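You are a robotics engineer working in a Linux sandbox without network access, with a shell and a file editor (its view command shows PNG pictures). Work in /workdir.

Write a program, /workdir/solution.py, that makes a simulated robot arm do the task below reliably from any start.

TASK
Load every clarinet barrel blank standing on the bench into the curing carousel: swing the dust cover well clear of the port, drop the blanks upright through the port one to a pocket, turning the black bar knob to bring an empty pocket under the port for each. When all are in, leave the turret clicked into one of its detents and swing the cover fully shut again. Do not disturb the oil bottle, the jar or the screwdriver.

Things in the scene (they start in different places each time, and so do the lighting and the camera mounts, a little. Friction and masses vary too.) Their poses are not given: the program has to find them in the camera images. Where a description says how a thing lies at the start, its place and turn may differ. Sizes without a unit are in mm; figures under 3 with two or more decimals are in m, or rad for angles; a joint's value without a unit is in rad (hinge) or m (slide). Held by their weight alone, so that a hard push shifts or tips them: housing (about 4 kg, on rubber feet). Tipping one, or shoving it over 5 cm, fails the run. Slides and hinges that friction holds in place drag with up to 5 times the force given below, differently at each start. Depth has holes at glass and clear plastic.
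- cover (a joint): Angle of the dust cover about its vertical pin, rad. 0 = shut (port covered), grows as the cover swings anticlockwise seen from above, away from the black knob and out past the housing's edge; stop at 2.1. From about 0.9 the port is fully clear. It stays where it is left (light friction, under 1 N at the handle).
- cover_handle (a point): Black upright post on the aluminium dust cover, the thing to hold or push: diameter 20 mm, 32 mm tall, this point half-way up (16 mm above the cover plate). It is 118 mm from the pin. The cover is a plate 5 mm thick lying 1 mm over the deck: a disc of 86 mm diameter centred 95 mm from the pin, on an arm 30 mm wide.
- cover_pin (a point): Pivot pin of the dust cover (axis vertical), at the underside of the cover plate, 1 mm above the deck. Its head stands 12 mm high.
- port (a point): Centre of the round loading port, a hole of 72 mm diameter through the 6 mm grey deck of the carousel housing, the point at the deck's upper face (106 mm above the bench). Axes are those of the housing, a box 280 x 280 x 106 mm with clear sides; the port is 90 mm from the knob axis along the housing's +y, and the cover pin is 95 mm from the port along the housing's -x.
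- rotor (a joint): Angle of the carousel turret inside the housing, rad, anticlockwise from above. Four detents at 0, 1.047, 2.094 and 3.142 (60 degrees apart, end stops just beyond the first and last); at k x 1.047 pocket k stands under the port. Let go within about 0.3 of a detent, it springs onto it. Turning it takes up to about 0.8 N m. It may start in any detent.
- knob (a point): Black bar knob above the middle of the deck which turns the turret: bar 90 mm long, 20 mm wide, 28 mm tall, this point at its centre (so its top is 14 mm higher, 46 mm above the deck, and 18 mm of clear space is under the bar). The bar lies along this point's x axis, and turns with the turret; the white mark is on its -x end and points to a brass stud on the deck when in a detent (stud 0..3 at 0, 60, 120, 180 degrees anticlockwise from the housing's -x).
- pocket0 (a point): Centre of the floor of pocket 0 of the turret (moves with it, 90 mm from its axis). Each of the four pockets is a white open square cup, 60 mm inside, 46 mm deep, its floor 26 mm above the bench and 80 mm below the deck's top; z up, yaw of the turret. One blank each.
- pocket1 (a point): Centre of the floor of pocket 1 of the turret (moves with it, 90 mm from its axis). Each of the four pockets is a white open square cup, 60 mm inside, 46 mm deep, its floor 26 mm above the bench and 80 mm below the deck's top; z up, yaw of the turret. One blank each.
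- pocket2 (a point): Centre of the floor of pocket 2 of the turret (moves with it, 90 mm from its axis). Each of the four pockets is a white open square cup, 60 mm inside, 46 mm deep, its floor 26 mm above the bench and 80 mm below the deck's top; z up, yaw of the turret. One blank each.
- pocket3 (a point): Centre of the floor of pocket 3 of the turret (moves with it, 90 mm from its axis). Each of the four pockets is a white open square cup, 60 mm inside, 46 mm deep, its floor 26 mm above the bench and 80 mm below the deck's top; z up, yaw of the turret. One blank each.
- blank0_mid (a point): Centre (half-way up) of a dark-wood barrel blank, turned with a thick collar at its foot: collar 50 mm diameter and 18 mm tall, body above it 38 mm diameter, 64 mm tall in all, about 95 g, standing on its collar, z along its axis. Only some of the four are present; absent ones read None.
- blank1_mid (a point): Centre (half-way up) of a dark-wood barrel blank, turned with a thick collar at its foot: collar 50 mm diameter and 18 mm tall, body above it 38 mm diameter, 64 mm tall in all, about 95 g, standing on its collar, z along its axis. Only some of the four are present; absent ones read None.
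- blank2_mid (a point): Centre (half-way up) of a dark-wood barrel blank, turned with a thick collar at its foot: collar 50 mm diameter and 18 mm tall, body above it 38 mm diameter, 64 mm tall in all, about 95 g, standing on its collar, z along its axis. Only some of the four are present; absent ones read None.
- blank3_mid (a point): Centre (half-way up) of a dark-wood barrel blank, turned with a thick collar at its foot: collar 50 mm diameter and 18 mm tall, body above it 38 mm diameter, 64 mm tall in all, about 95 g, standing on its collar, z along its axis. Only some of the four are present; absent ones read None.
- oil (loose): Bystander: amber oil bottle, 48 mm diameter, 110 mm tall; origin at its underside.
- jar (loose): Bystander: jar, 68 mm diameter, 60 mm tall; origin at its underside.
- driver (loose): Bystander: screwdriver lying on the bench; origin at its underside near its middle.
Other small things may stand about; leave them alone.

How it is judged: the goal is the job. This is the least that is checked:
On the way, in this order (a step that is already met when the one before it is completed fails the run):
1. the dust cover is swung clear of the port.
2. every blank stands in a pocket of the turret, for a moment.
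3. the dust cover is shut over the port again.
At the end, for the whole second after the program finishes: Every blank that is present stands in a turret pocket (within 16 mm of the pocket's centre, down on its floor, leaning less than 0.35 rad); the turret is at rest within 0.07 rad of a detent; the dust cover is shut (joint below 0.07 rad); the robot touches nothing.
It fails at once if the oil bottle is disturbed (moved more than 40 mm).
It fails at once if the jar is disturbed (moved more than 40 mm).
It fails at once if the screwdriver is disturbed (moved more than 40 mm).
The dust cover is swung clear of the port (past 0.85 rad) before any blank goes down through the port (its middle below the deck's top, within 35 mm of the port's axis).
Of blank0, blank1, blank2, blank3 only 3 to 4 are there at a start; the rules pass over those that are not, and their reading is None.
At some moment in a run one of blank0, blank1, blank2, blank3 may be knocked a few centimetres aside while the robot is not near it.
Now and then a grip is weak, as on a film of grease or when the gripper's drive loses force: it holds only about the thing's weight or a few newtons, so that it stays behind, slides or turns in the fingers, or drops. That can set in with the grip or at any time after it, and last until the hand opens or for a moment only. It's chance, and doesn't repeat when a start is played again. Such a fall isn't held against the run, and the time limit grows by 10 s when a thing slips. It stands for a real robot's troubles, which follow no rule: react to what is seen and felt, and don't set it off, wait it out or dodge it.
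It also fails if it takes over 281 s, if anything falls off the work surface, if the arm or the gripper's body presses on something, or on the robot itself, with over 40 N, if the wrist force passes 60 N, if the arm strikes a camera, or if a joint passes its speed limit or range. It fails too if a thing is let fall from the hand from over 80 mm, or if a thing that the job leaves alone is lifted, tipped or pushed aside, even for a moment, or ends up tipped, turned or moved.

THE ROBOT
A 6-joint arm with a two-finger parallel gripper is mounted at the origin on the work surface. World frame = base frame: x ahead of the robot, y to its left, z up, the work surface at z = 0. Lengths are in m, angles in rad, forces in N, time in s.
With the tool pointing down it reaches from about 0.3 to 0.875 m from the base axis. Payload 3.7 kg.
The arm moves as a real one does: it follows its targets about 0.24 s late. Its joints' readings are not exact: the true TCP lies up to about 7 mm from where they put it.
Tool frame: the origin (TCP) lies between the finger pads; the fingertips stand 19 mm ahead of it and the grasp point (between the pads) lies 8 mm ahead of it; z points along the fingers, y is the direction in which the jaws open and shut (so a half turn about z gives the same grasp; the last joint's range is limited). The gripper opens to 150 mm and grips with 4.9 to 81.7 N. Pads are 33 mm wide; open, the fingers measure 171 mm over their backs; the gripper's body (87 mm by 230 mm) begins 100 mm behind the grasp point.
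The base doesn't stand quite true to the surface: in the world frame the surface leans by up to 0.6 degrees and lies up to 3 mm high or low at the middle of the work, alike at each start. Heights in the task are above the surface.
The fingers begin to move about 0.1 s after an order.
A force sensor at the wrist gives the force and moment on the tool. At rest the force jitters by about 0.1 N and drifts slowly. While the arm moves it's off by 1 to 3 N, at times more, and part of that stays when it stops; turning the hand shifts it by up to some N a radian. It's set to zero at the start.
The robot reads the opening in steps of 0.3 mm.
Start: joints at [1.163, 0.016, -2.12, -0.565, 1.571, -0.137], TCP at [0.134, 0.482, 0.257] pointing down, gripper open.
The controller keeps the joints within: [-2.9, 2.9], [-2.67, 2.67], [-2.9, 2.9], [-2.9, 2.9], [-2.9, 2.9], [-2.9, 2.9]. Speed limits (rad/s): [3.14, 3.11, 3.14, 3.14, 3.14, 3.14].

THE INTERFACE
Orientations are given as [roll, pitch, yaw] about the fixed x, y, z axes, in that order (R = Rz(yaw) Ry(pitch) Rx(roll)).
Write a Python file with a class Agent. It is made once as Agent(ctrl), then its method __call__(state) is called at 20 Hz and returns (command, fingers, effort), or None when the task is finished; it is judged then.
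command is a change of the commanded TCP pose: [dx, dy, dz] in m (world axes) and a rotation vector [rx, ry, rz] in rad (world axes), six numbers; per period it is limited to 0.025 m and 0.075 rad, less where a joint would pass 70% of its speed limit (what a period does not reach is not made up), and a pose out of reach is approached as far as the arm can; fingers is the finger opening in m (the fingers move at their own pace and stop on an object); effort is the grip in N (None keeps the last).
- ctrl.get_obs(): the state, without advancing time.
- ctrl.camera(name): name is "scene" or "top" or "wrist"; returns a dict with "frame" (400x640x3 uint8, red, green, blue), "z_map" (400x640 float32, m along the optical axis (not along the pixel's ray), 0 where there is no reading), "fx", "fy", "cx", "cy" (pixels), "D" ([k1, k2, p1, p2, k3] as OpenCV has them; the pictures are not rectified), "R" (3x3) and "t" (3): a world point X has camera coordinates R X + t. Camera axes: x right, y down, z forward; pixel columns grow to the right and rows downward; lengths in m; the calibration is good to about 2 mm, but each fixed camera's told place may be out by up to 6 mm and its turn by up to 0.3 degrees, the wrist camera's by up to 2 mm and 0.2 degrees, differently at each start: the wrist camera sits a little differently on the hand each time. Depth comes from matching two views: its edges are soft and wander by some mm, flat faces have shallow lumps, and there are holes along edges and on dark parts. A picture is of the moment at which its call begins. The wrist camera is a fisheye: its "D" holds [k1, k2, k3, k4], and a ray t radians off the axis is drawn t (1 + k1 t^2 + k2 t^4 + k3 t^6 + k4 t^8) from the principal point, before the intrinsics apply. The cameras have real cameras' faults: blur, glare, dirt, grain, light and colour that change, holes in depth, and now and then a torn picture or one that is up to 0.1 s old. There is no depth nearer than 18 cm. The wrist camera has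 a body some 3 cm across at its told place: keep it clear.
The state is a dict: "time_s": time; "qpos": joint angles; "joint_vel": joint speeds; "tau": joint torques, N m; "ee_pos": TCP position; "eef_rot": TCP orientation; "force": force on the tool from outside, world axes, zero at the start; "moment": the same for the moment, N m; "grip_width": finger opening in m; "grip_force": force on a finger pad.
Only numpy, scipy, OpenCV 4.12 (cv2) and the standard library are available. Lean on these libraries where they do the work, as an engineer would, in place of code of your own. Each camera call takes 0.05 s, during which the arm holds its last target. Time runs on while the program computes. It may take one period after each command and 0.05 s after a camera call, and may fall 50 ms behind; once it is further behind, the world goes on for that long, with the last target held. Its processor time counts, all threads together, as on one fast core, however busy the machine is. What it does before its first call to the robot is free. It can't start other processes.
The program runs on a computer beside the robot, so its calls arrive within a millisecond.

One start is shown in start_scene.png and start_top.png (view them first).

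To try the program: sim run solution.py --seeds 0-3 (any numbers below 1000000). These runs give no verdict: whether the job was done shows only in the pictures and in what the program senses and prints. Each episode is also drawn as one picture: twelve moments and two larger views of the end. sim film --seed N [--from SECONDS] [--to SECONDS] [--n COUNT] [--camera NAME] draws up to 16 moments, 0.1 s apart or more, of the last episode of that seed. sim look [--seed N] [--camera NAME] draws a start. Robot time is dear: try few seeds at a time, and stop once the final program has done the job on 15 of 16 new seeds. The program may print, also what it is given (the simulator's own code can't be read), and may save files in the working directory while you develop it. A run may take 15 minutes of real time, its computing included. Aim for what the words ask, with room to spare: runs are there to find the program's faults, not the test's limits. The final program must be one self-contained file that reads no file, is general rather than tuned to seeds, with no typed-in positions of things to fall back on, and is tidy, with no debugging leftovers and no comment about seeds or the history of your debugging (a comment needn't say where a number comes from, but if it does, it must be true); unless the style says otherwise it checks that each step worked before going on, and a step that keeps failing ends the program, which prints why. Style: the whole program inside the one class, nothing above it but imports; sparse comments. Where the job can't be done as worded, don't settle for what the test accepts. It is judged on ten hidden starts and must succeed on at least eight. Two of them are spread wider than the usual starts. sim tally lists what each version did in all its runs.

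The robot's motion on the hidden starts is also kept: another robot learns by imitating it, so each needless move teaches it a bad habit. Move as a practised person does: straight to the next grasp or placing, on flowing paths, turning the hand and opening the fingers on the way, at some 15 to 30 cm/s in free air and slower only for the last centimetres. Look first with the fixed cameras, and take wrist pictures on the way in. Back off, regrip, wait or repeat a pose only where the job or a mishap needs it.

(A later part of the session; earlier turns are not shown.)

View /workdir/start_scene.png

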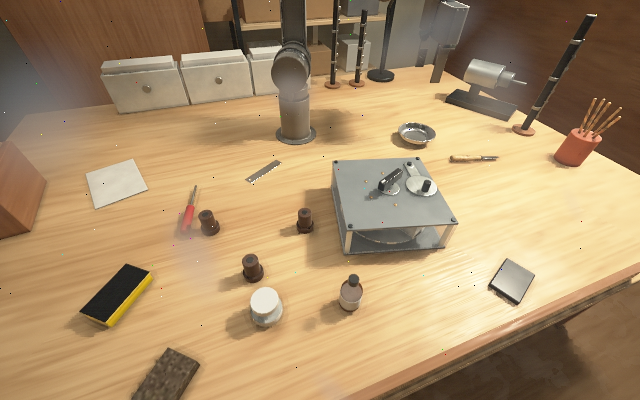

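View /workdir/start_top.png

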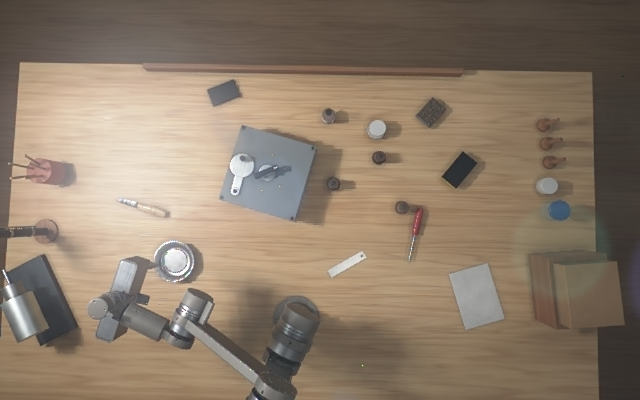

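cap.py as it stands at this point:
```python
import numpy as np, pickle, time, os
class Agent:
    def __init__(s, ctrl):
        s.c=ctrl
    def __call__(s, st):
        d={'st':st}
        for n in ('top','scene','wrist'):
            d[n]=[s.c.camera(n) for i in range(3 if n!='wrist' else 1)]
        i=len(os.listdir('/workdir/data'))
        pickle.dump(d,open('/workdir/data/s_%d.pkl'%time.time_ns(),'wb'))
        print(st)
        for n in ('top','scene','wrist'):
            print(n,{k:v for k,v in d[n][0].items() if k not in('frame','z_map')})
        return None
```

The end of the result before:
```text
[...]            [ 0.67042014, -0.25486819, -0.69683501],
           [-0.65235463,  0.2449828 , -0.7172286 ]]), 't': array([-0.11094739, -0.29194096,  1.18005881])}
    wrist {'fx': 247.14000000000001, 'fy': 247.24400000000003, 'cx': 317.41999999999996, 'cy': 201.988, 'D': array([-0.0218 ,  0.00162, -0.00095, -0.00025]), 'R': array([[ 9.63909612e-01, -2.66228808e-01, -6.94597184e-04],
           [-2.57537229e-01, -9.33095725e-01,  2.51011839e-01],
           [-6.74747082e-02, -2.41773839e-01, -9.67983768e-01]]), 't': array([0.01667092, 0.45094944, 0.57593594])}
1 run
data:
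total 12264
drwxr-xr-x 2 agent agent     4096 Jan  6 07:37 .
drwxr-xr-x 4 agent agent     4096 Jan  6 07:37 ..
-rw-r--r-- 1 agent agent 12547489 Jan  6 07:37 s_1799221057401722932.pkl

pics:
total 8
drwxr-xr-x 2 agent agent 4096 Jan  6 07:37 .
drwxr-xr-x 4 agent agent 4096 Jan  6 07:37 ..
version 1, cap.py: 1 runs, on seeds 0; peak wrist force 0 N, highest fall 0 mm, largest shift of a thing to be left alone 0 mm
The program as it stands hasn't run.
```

```bash
cd /workdir; sim run cap.py --seeds 1-11 | grep -E "^seed|top |scene " | cut -c1-150; ls data; cat > v.py <<'E'
import pickle,glob,cv2,numpy as np
fs=sorted(glob.glob('data/s_*.pkl'))
D=[pickle.load(open(f,'rb')) for f in fs]
for n in('top','scene'):
    ims=[d[n][0]['frame'][:,:,::-1] for d in D]
    cv2.imwrite(f'pics/all_{n}.png',np.vstack([np.hstack(ims[i:i+3]) for i in range(0,12,3)]))
E
python3 v.py
```

View /workdir/pics/all_top.png

View /workdir/pics/all_scene.png

```text
seed 1: ran (1.65 s)
    top {'fx': 490.84, 'fy': 490.84, 'cx': 316.42, 'cy': 177.2, 'D': array([0., 0., 0., 0., 0.]), 'R': array([[-2.01358096e-02, -9.99796945e-01,  7.86
    scene {'fx': 276.77777777777777, 'fy': 276.77777777777777, 'cx': 319.5, 'cy': 199.5, 'D': array([0.0016, 0.    , 0.    , 0.    , 0.    ]), 'R': ar
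seed 2: ran (1.65 s)
    top {'fx': 490.84, 'fy': 490.84, 'cx': 316.42, 'cy': 177.2, 'D': array([0., 0., 0., 0., 0.]), 'R': array([[ 0.0147134 , -0.99964513,  0.02220649],
    scene {'fx': 276.77777777777777, 'fy': 276.77777777777777, 'cx': 319.5, 'cy': 199.5, 'D': array([0.0016, 0.    , 0.    , 0.    , 0.    ]), 'R': ar
seed 3: ran (1.65 s)
    top {'fx': 490.84, 'fy': 490.84, 'cx': 316.42, 'cy': 177.2, 'D': array([0., 0., 0., 0., 0.]), 'R': array([[ 2.33789468e-02, -9.99726580e-01,  4.35
    scene {'fx': 276.77777777777777, 'fy': 276.77777777777777, 'cx': 319.5, 'cy': 199.5, 'D': array([0.0016, 0.    , 0.    , 0.    , 0.    ]), 'R': ar
seed 4: ran (1.65 s)
    top {'fx': 490.84, 'fy': 490.84, 'cx': 316.42, 'cy': 177.2, 'D': array([0., 0., 0., 0., 0.]), 'R': array([[ 0.01200662, -0.99991625, -0.00483151],
    scene {'fx': 276.77777777777777, 'fy': 276.77777777777777, 'cx': 319.5, 'cy': 199.5, 'D': array([0.0016, 0.    , 0.    , 0.    , 0.    ]), 'R': ar
seed 5: ran (1.65 s)
    top {'fx': 490.84, 'fy': 490.84, 'cx': 316.42, 'cy': 177.2, 'D': array([0., 0., 0., 0., 0.]), 'R': array([[-0.01611928, -0.99974464,  0.01583753],
    scene {'fx': 276.77777777777777, 'fy': 276.77777777777777, 'cx': 319.5, 'cy': 199.5, 'D': array([0.0016, 0.    , 0.    , 0.    , 0.    ]), 'R': ar
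seed 6: ran (1.65 s)
    top {'fx': 490.84, 'fy': 490.84, 'cx': 316.42, 'cy': 177.2, 'D': array([0., 0., 0., 0., 0.]), 'R': array([[ 0.01275199, -0.99988633,  0.00804451],
    scene {'fx': 276.77777777777777, 'fy': 276.77777777777777, 'cx': 319.5, 'cy': 199.5, 'D': array([0.0016, 0.    , 0.    , 0.    , 0.    ]), 'R': ar
seed 7: ran (1.65 s)
    top {'fx': 490.84, 'fy': 490.84, 'cx': 316.42, 'cy': 177.2, 'D': array([0., 0., 0., 0., 0.]), 'R': array([[ 0.02977302, -0.99955002, -0.0036506 ],
    scene {'fx': 276.77777777777777, 'fy': 276.77777777777777, 'cx': 319.5, 'cy': 199.5, 'D': array([0.0016, 0.    , 0.    , 0.    , 0.    ]), 'R': ar
seed 8: ran (1.65 s)
    top {'fx': 490.84, 'fy': 490.84, 'cx': 316.42, 'cy': 177.2, 'D': array([0., 0., 0., 0., 0.]), 'R': array([[ 0.0231001 , -0.99947664,  0.02264567],
    scene {'fx': 276.77777777777777, 'fy': 276.77777777777777, 'cx': 319.5, 'cy': 199.5, 'D': array([0.0016, 0.    , 0.    , 0.    , 0.    ]), 'R': ar
seed 9: ran (1.65 s)
    top {'fx': 490.84, 'fy': 490.84, 'cx': 316.42, 'cy': 177.2, 'D': array([0., 0., 0., 0., 0.]), 'R': array([[-0.0271031 , -0.99961584,  0.00579687],
    scene {'fx': 276.77777777777777, 'fy': 276.77777777777777, 'cx': 319.5, 'cy': 199.5, 'D': array([0.0016, 0.    , 0.    , 0.    , 0.    ]), 'R': ar
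seed 10: ran (1.65 s)
    top {'fx': 490.84, 'fy': 490.84, 'cx': 316.42, 'cy': 177.2, 'D': array([0., 0., 0., 0., 0.]), 'R': array([[ 0.02439057, -0.99966341,  0.0088414 ],
    scene {'fx': 276.77777777777777, 'fy': 276.77777777777777, 'cx': 319.5, 'cy': 199.5, 'D': array([0.0016, 0.    , 0.    , 0.    , 0.    ]), 'R': ar
seed 11: ran (1.65 s)
    top {'fx': 490.84, 'fy': 490.84, 'cx': 316.42, 'cy': 177.2, 'D': array([0., 0., 0., 0., 0.]), 'R': array([[-0.00604854, -0.99997119, -0.00458587],
    scene {'fx': 276.77777777777777, 'fy': 276.77777777777777, 'cx': 319.5, 'cy': 199.5, 'D': array([0.0016, 0.    , 0.    , 0.    , 0.    ]), 'R': ar
s_1799221057401722932.pkl
s_1799221072941980315.pkl
s_1799221073183873634.pkl
s_1799221073269967361.pkl
s_1799221073726790971.pkl
s_1799221081092136306.pkl
s_1799221081410929007.pkl
s_1799221081921409167.pkl
s_1799221082380297220.pkl
s_1799221088262528038.pkl
s_1799221088796642770.pkl
s_1799221088922029615.pkl
```

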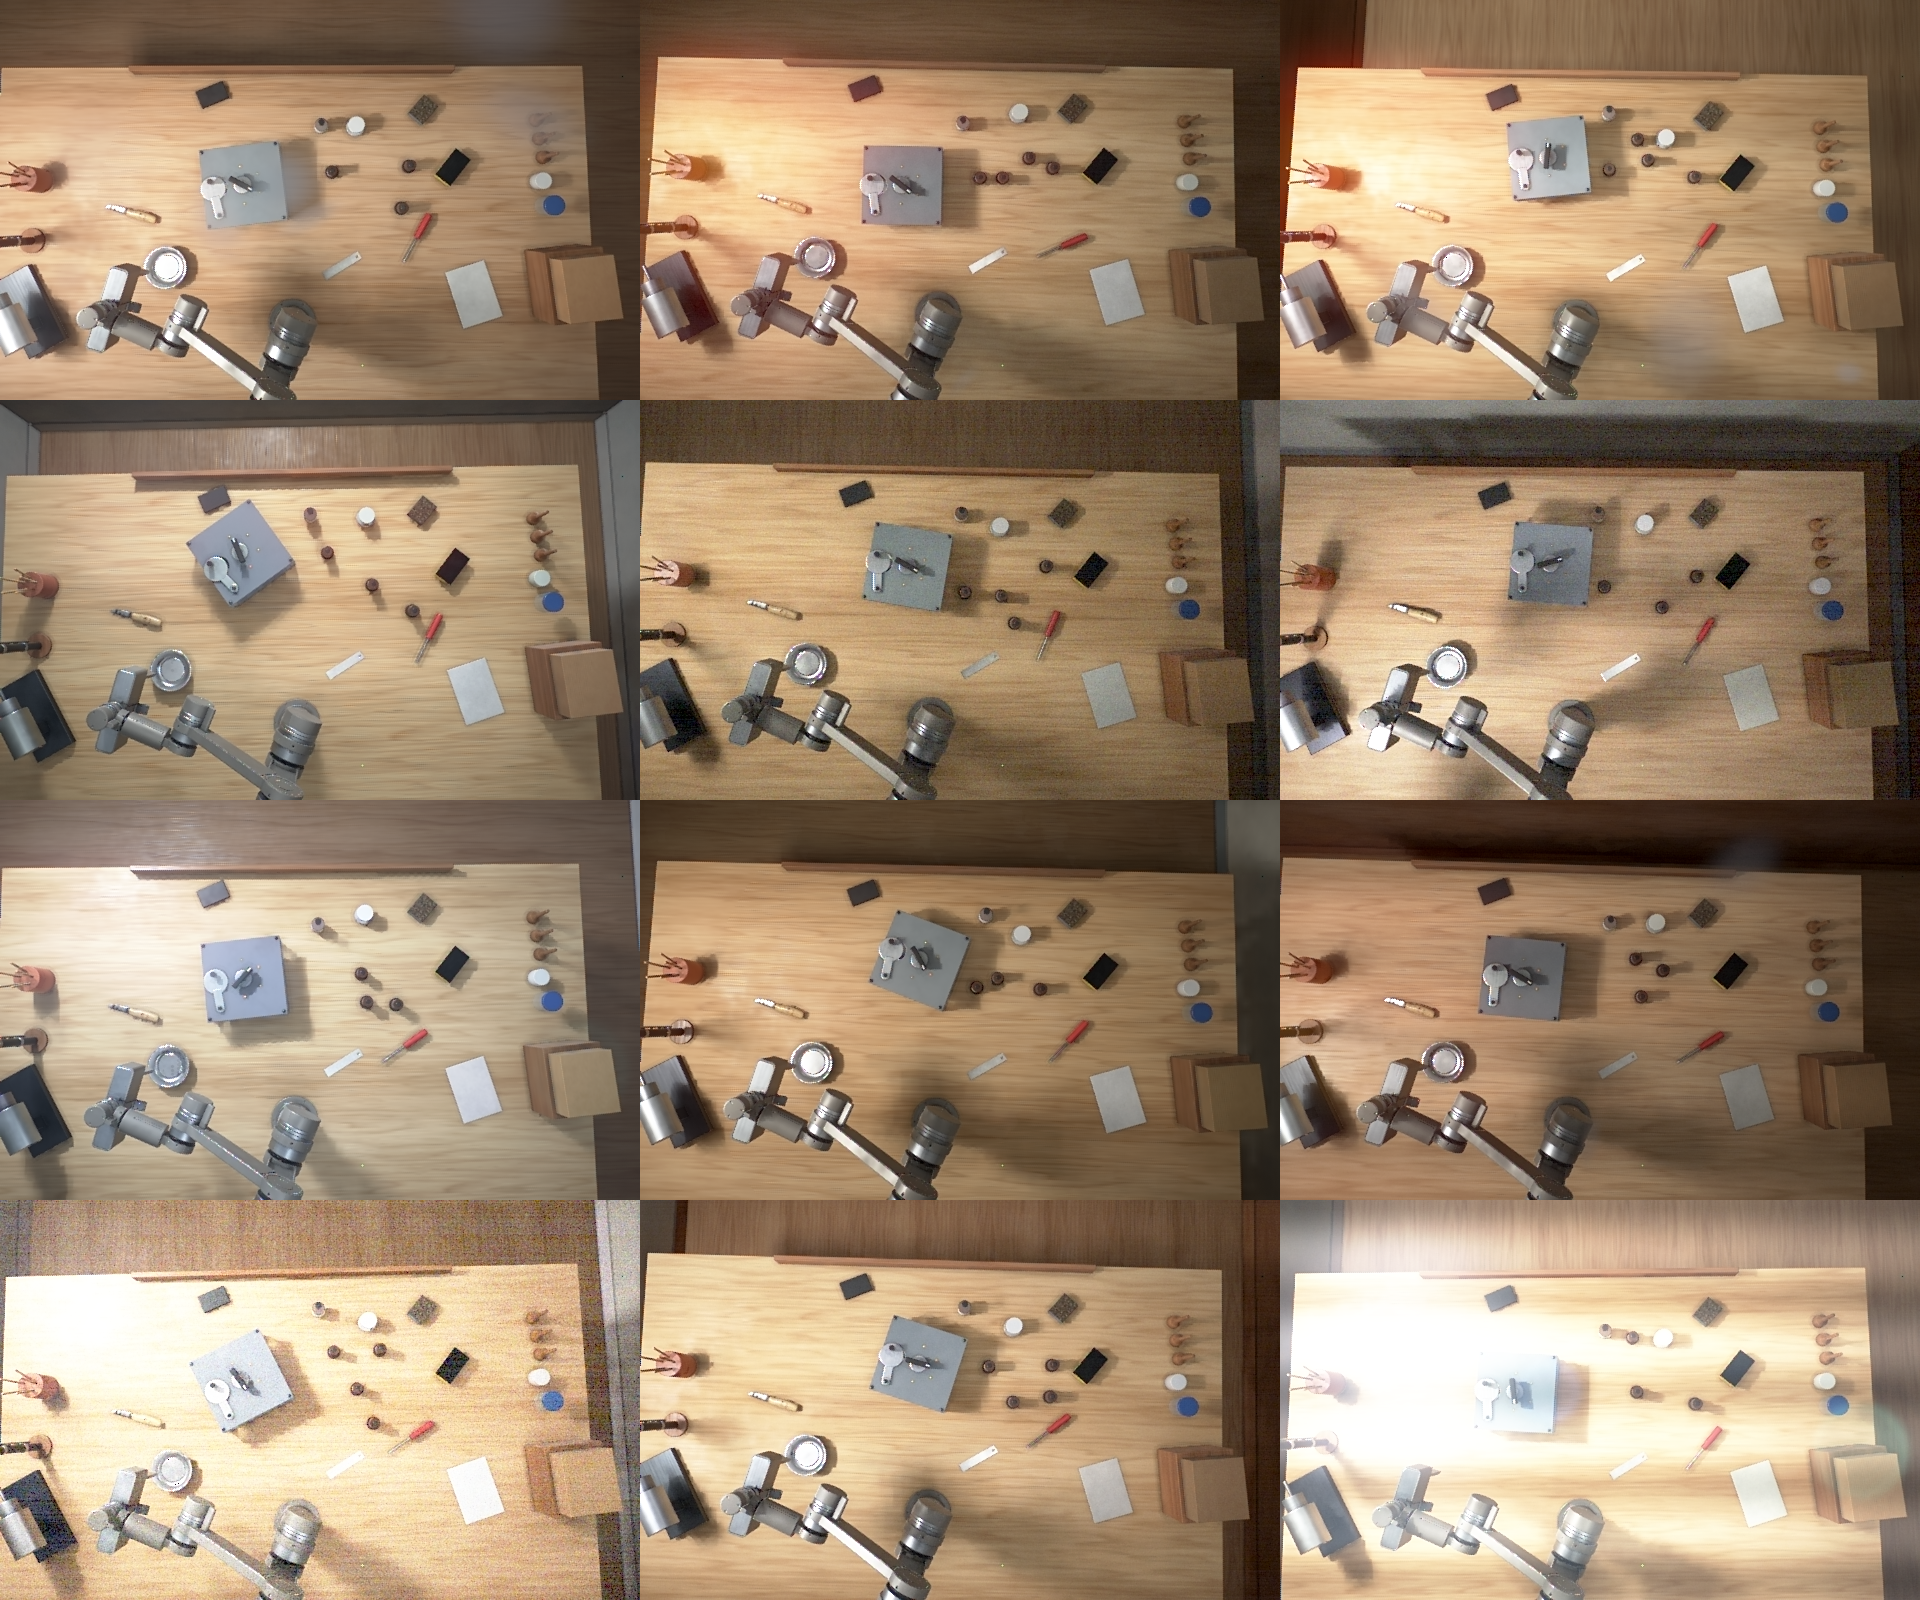

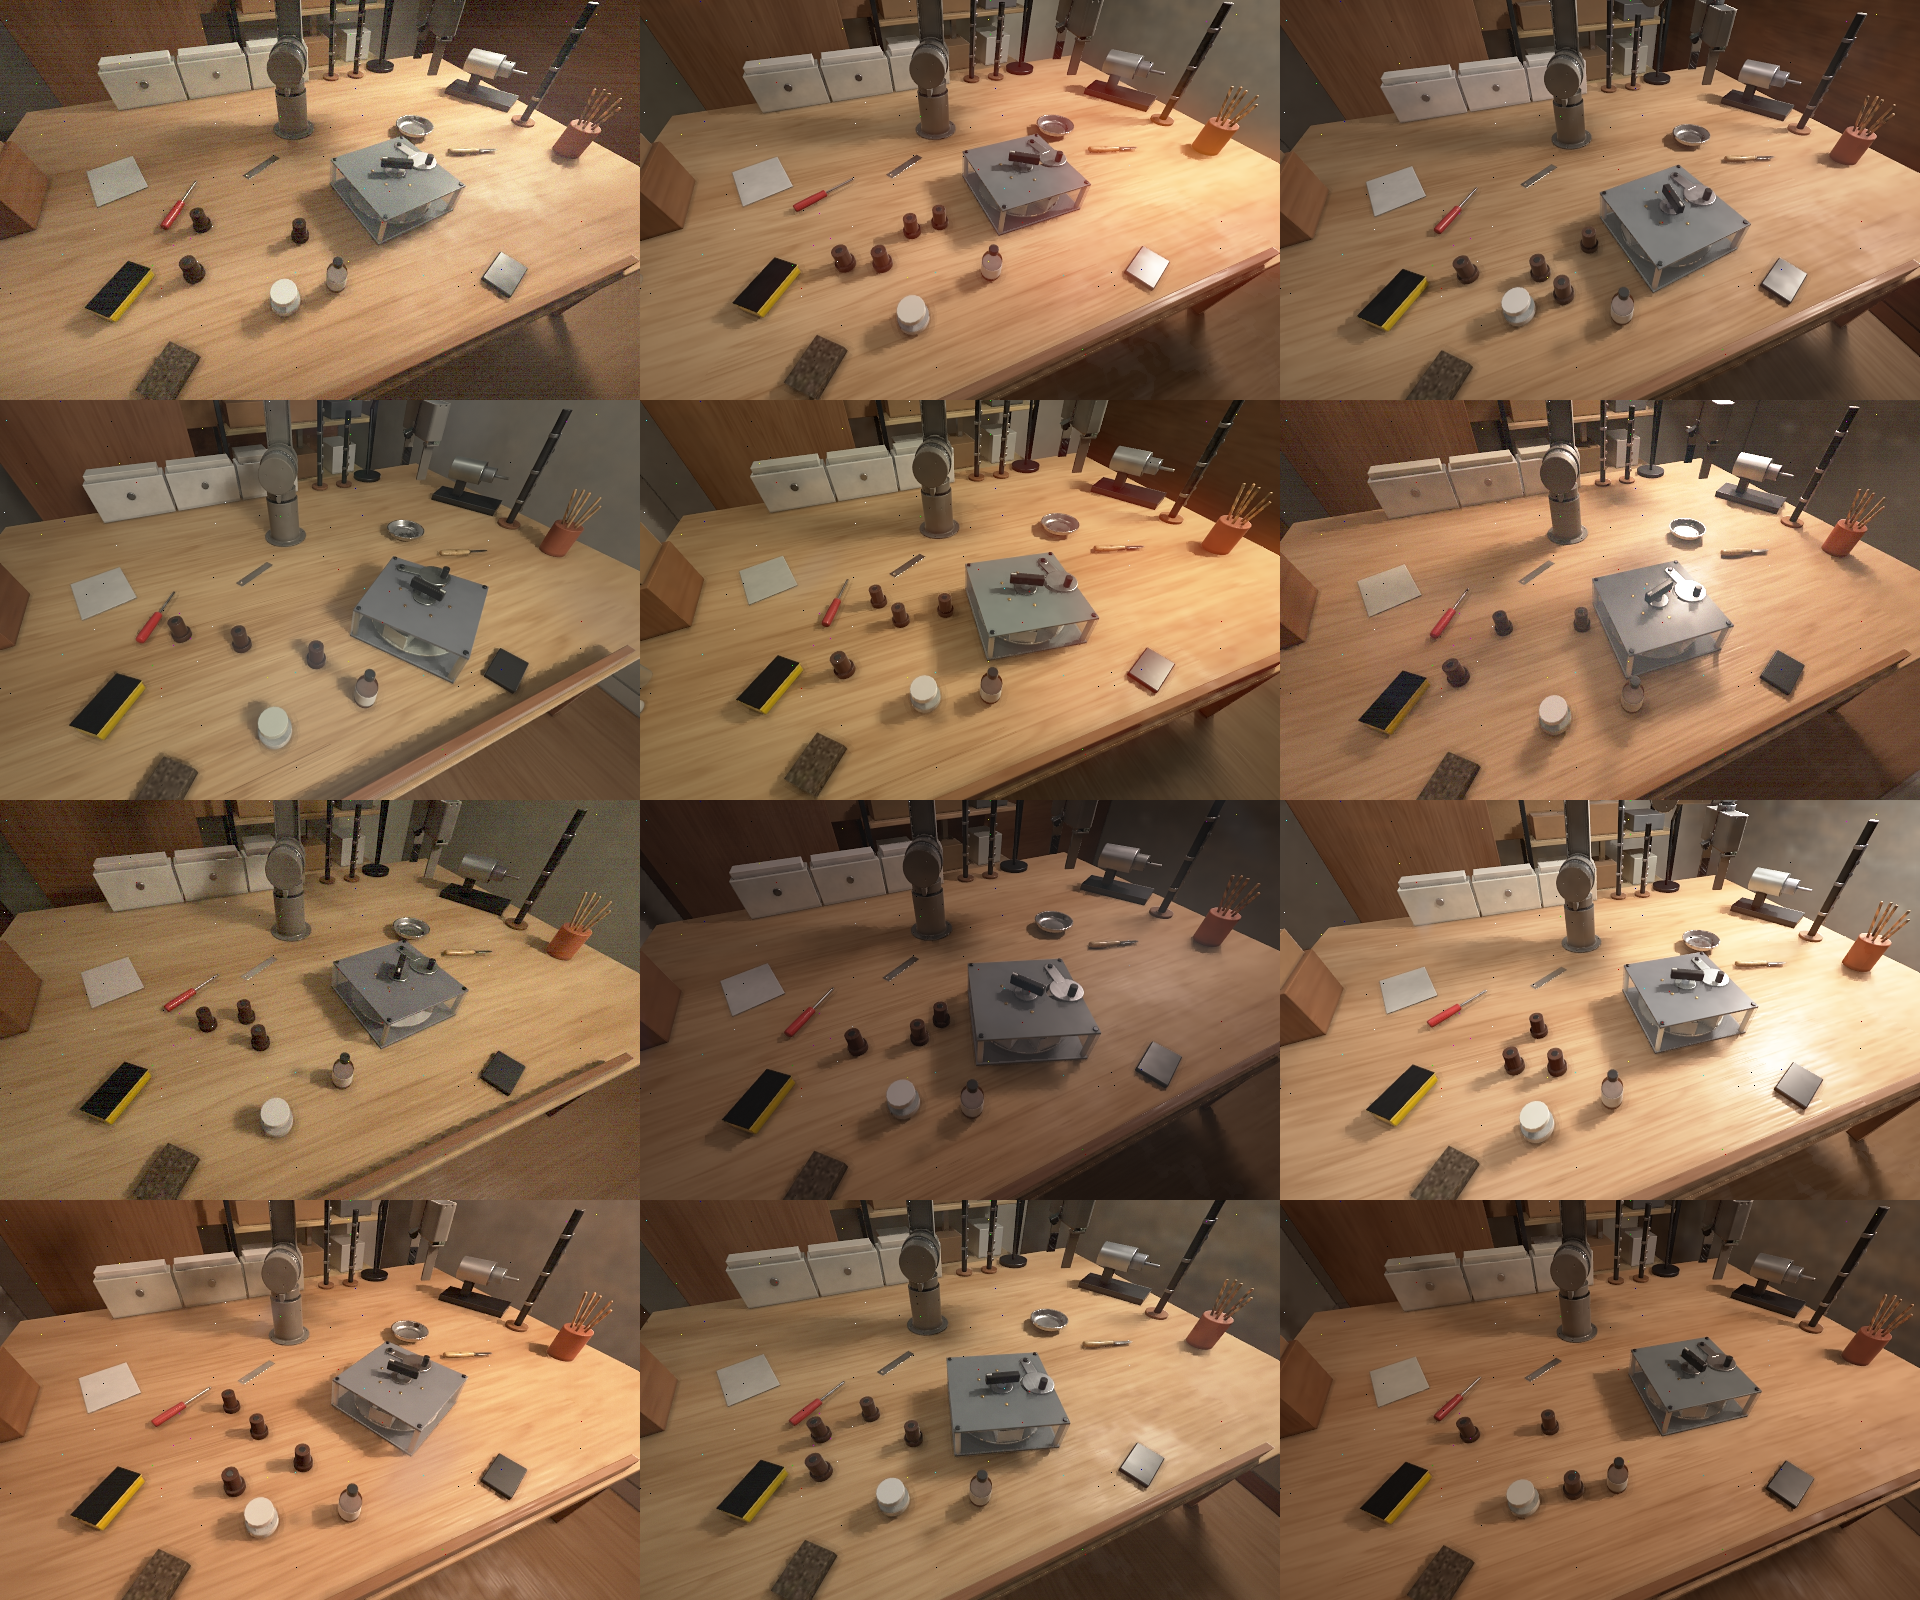

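```bash
cd /workdir; cat > u.py <<'E'
import pickle,glob,cv2,numpy as np
def load(): return [pickle.load(open(f,'rb')) for f in sorted(glob.glob('data/s_*.pkl'))]
def rays(c,fish=False):
    u,v=np.meshgrid(np.arange(640.),np.arange(400.))
    K=np.array([[c['fx'],0,c['cx']],[0,c['fy'],c['cy']],[0,0,1]])
    p=np.stack([u,v],-1).reshape(-1,1,2)
    if len(c['D'])==4: q=cv2.fisheye.undistortPoints(p,K,c['D'])
    else: q=cv2.undistortPoints(p,K,c['D'])
    return np.concatenate([q.reshape(400,640,2),np.ones((400,640,1))],-1)
def cloud(c):
    return (rays(c)*c['z_map'][...,None]-c['t'])@c['R']
def col(h,valid,lo=-.01,hi=.16):
    im=cv2.applyColorMap(np.clip((h-lo)/(hi-lo)*255,0,255).astype(np.uint8),cv2.COLORMAP_TURBO); im[~valid]=0; return im
E
cat > v.py <<'E'
from u import *
D=load()
rows=[]
for i in (2,11):
  for n in('top','scene'):
    c=D[i][n][0];P=cloud(c)
    sl=(slice(70,270),slice(170,490)) if n=='top' else (slice(130,330),slice(160,480))
    a=cv2.resize(c['frame'][sl][:,:,::-1],None,fx=3,fy=3,interpolation=0)
    b=cv2.resize(col(P[...,2],c['z_map']>0)[sl],None,fx=3,fy=3,interpolation=0)
    rows.append(np.hstack([a,b]))
cv2.imwrite('pics/a.png',np.vstack(rows[:2]));cv2.imwrite('pics/b.png',np.vstack(rows[2:]))
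c=D[0]['wrist'][0];cv2.imwrite('pics/c.png',np.hstack([c['frame'][:,:,::-1],col(cloud(c)[...,2],c['z_map']>0)]))
from scipy.spatial.transform import Rotation as Ro
for d in D:
    c=d['wrist'][0];st=d['st'];R=Ro.from_euler('xyz',st['eef_rot']).as_matrix()
    print(R.T@(-c['R'].T@c['t']-st['ee_pos']),(c['R']@R).round(3).tolist(), -d['top'][0]['R'].T@d['top'][0]['t'], -d['scene'][0]['R'].T@d['scene'][0]['t'])
E
python3 v.py
```

View /workdir/pics/a.png

View /workdir/pics/b.png

View /workdir/pics/c.png

```text
[ 0.08128262 -0.01707424 -0.1875742 ] [[0.001, 1.0, 0.0], [-0.968, 0.001, -0.249], [-0.249, -0.0, 0.968]] [ 0.39126881 -0.07729717  1.82009952] [ 1.00476109 -0.25971728  0.6427128 ]
[ 0.08128499 -0.01706899 -0.18758386] [[0.001, 1.0, 0.0], [-0.968, 0.001, -0.249], [-0.249, -0.0, 0.968]] [ 0.39837305 -0.06643994  1.84728906] [ 1.02322117 -0.26906194  0.62969793]
[ 0.08128326 -0.01707042 -0.18758326] [[0.001, 1.0, 0.0], [-0.968, 0.001, -0.249], [-0.249, -0.0, 0.968]] [ 0.37495483 -0.07971271  1.84465029] [ 1.02079022 -0.24398099  0.62923423]
[ 0.0812833  -0.01707205 -0.18758102] [[0.001, 1.0, 0.0], [-0.968, 0.001, -0.249], [-0.249, -0.0, 0.968]] [ 0.37387979 -0.06662582  1.84120597] [ 1.00734176 -0.28131068  0.60442408]
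[ 0.08128329 -0.01706868 -0.18757972] [[0.001, 1.0, 0.0], [-0.968, 0.001, -0.249], [-0.249, -0.0, 0.968]] [ 0.38533826 -0.04964597  1.84637234] [ 1.02399005 -0.25362736  0.62834641]
[ 0.08128494 -0.01707768 -0.187577  ] [[0.001, 1.0, 0.0], [-0.968, 0.001, -0.249], [-0.249, -0.0, 0.968]] [ 0.41096308 -0.08081145  1.83453707] [ 1.00638223 -0.26555075  0.63527206]
[ 0.08128492 -0.01706946 -0.18757404] [[0.001, 1.0, 0.0], [-0.968, 0.001, -0.249], [-0.249, -0.0, 0.968]] [ 0.38378317 -0.05482487  1.83215719] [ 1.01101441 -0.27198827  0.62860891]
[ 0.0812831  -0.0170747  -0.18757925] [[0.001, 1.0, 0.0], [-0.968, 0.001, -0.249], [-0.249, -0.0, 0.968]] [ 0.37058754 -0.07612766  1.8252846 ] [ 0.99879373 -0.27708115  0.60379054]
[ 0.0812888  -0.01707274 -0.18758795] [[0.001, 1.0, 0.0], [-0.968, 0.001, -0.249], [-0.249, -0.0, 0.968]] [ 0.40580918 -0.05818176  1.83686461] [ 1.03784872 -0.2606851   0.60317274]
[ 0.08128284 -0.01706798 -0.1875731 ] [[0.001, 1.0, 0.0], [-0.968, 0.001, -0.249], [-0.249, -0.0, 0.968]] [ 0.38427161 -0.06729957  1.84584356] [ 1.01215495 -0.25281712  0.615356  ]
[ 0.08128247 -0.01707074 -0.1875888 ] [[0.001, 1.0, 0.0], [-0.968, 0.001, -0.249], [-0.249, -0.0, 0.968]] [ 0.41074316 -0.07629547  1.85133074] [ 1.00782974 -0.25488574  0.62678803]
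[ 0.08128565 -0.01706845 -0.18757997] [[0.001, 1.0, 0.0], [-0.968, 0.001, -0.249], [-0.249, -0.0, 0.968]] [ 0.38089998 -0.07471904  1.85175978] [ 0.99941443 -0.2433686   0.62769917]
```

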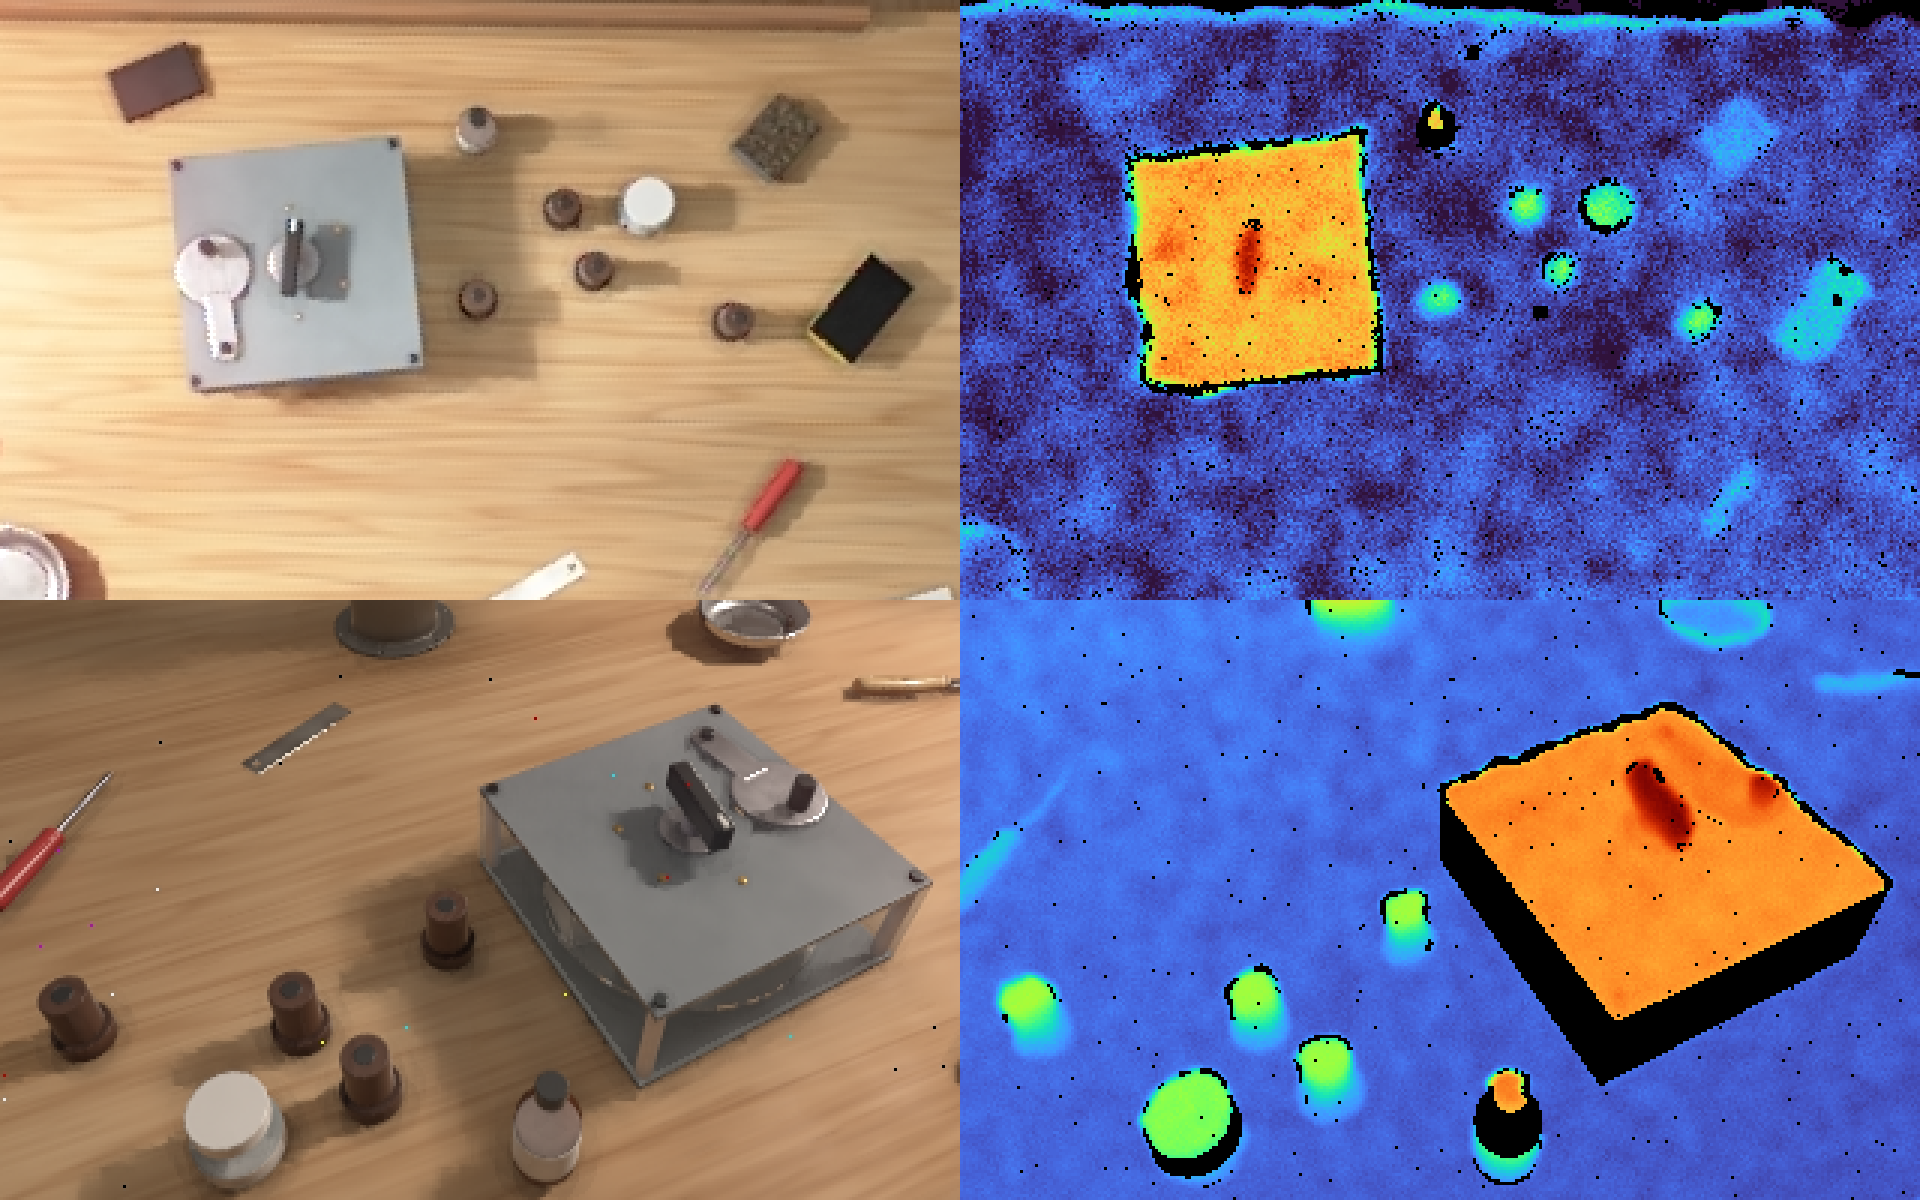

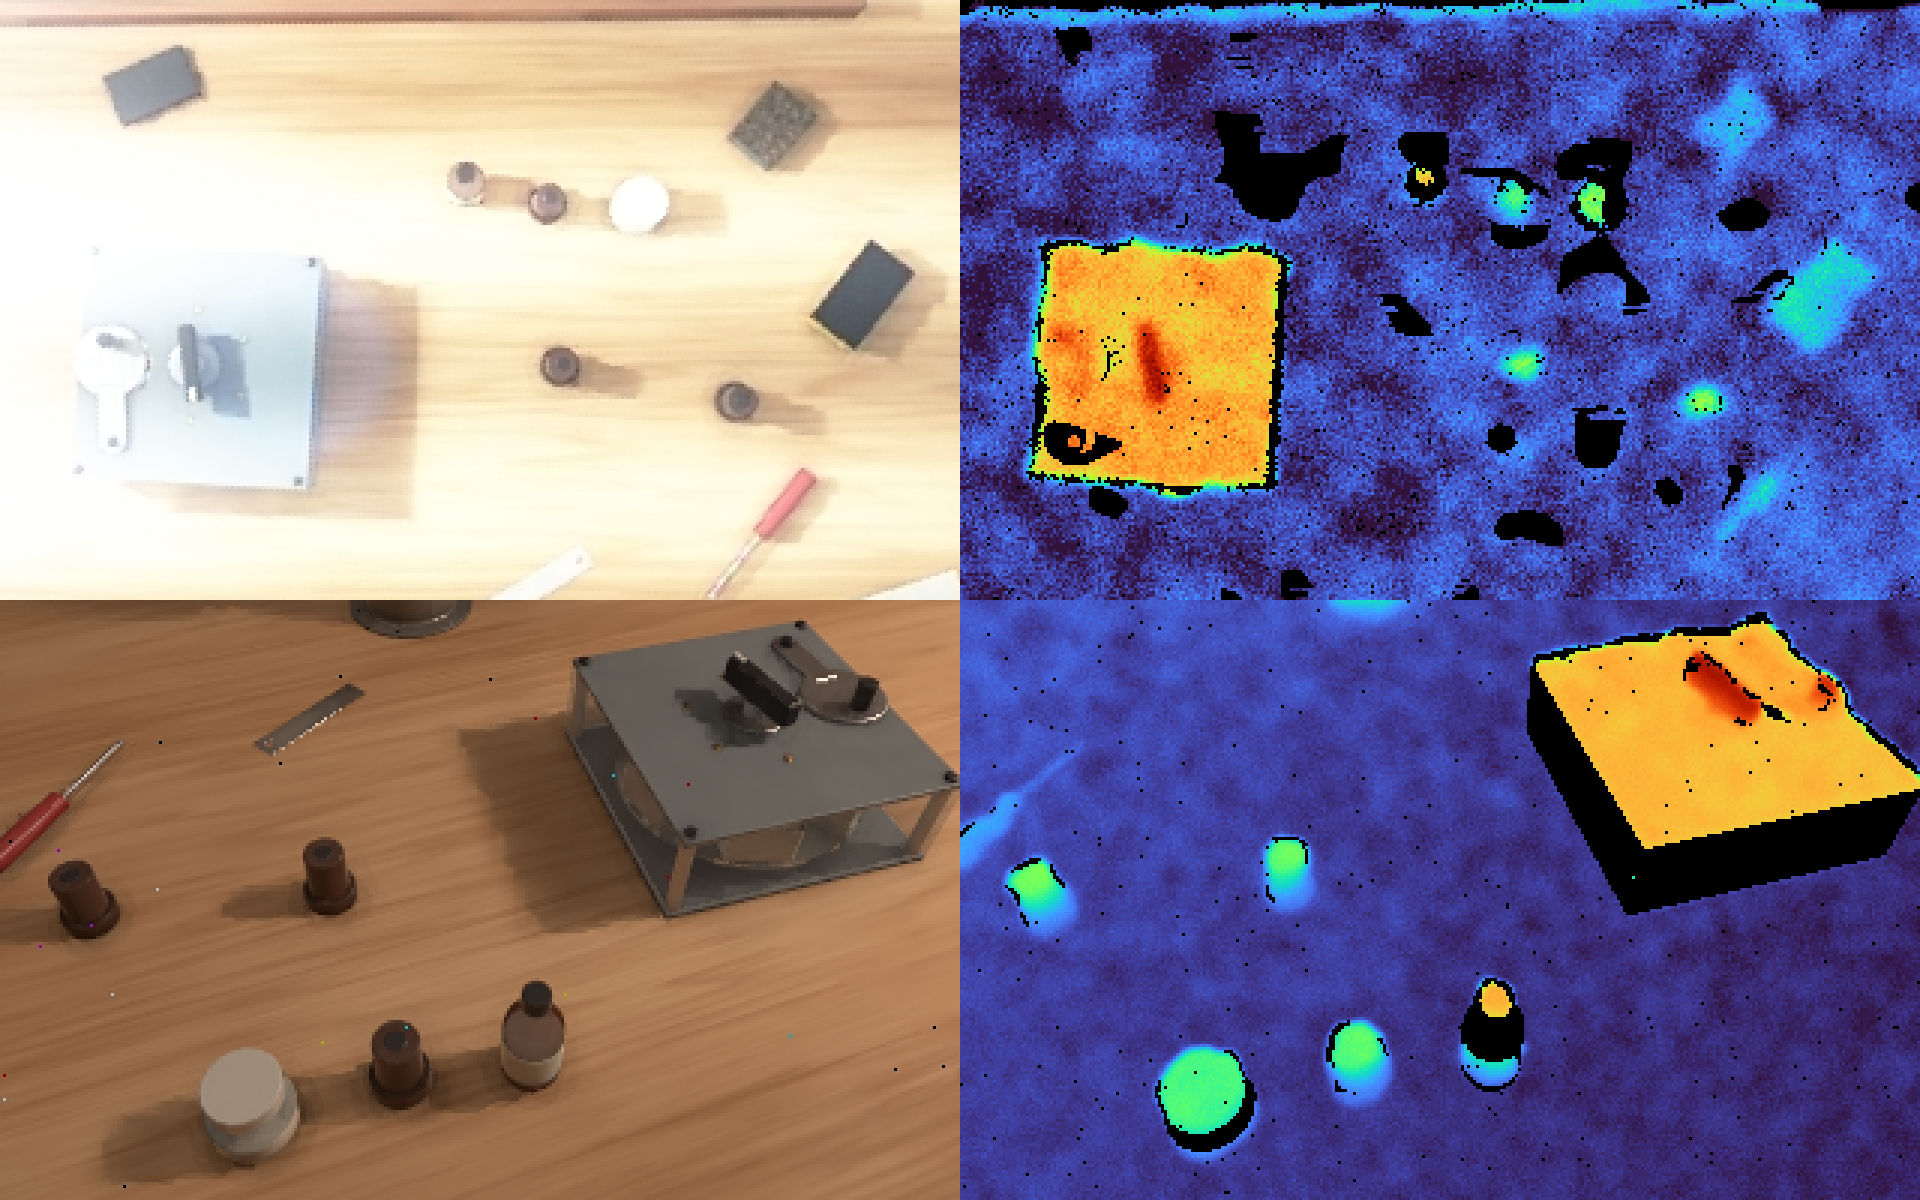

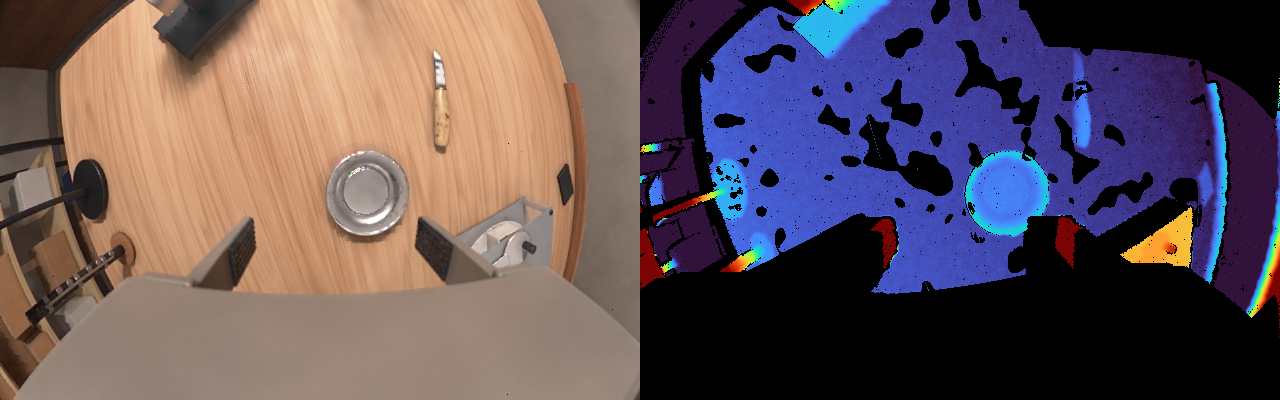

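```bash
cd /workdir; cat >> u.py <<'E'
def plane(P,valid):
    Q=P[::4,::4][valid[::4,::4]]
    r=np.hypot(Q[:,0],Q[:,1]);Q=Q[(r<.85)&(Q[:,0]>.2)&(abs(Q[:,2])<.035)]
    A=np.c_[Q[:,:2],np.ones(len(Q))];w=np.array([0,0,np.median(Q[:,2])])
    for tol in(.015,.008,.006):
        m=abs(A@w-Q[:,2])<tol;w=np.linalg.lstsq(A[m],Q[m,2],rcond=None)[0]
    return w
def proj(c,X):
    q=X@c['R'].T+c['t']
    if len(c['D'])==4:
        r=np.hypot(q[...,0],q[...,1])+1e-9;t=np.arctan2(r,q[...,2]);s=t*np.polyval(np.r_[c['D'][::-1],1],t*t)/r
    else: s=1/q[...,2]
    return np.stack([q[...,0]*s*c['fx']+c['cx'],q[...,1]*s*c['fy']+c['cy']],-1).astype(np.float32)
E
cat > v.py <<'E'
from u import *
D=load()
gx,gy=np.meshgrid(np.arange(.25,.9,.003),np.arange(-.55,.45,.003),indexing='ij')
rows=[]
for i,d in enumerate(D):
  row=[]
  for n in('top','scene'):
    c=d[n][0];P=cloud(c);v=c['z_map']>0;w=plane(P,v)
    h=P[...,2]-P[...,:2]@w[:2]-w[2]
    print(i,n,w.round(4),(w@[.55,0,1]).round(4),np.median(h[v&(abs(h-.106)<.015)&(abs(P[...,1]-.1)<.2)&(abs(P[...,0]-.55)<.2)]).round(4), np.abs(d[n][0]['z_map']-d[n][1]['z_map'])[v&(d[n][1]['z_map']>0)].mean())
    uv=proj(c,np.stack([gx,gy,gx*w[0]+gy*w[1]+w[2]+.064],-1))
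    row+= [cv2.remap(c['frame'][:,:,::-1].copy(),uv,None,1),cv2.remap(col(h,v),uv,None,0)]
  rows.append(np.hstack(row))
cv2.imwrite('pics/a.png',np.vstack([rows[i] for i in (0,3,4,5,7,9)]))
E
python3 v.py
```

View /workdir/pics/a.png

```text
0 top [-0.0075 -0.0036  0.0095] 0.0053 0.1042 0.007595436
0 scene [-0.0101 -0.0008  0.0112] 0.0056 0.1066 0.0034113177
1 top [-0.0087 -0.0073  0.0125] 0.0077 0.1061 0.007650468
1 scene [-0.0044 -0.0062 -0.0002] -0.0026 0.1066 0.0034074476
2 top [-0.0108 -0.0042  0.007 ] 0.001 0.1062 0.007905219
2 scene [-0.0085 -0.0033  0.0141] 0.0095 0.1055 0.003183387
3 top [-0.0077  0.0002  0.0058] 0.0016 0.107 0.00787606
3 scene [-0.0048 -0.0014  0.0006] -0.0021 0.1064 0.003267074
4 top [-0.0027 -0.0033  0.0145] 0.013 0.106 0.007718557
4 scene [-0.0055  0.0005  0.0032] 0.0002 0.1064 0.0033980247
5 top [-0.006  -0.0088  0.0138] 0.0106 0.1057 0.0075963074
5 scene [-0.0042 -0.0047  0.0052] 0.0029 0.1064 0.0036514727
6 top [-0.0046 -0.0048  0.003 ] 0.0005 0.1051 0.0076915477
6 scene [-0.0077 -0.0067  0.0098] 0.0056 0.1056 0.0033462723
7 top [-0.0038 -0.0056  0.0023] 0.0002 0.1058 0.0076360633
7 scene [-0.0091 -0.0036  0.0097] 0.0047 0.1058 0.0033811827
8 top [-0.0049 -0.0034  0.0102] 0.0074 0.1053 0.0075789317
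8 scene [-0.0034 -0.0082  0.0039] 0.0021 0.1051 0.0035784193
9 top [-0.0028 -0.0034  0.0126] 0.011 0.1062 0.0077590914
9 scene [-0.0042 -0.0005  0.0071] 0.0048 0.1057 0.0032274679
10 top [-0.0058 -0.0024  0.0057] 0.0025 0.1054 0.0076969066
10 scene [-0.0021 -0.0032  0.0051] 0.0039 0.1058 0.0030711815
11 top [-0.0025 -0.0056  0.0029] 0.0015 0.1062 0.008007179
11 scene [-0.0075 -0.0056  0.0019] -0.0022 0.1069 0.003201054
```

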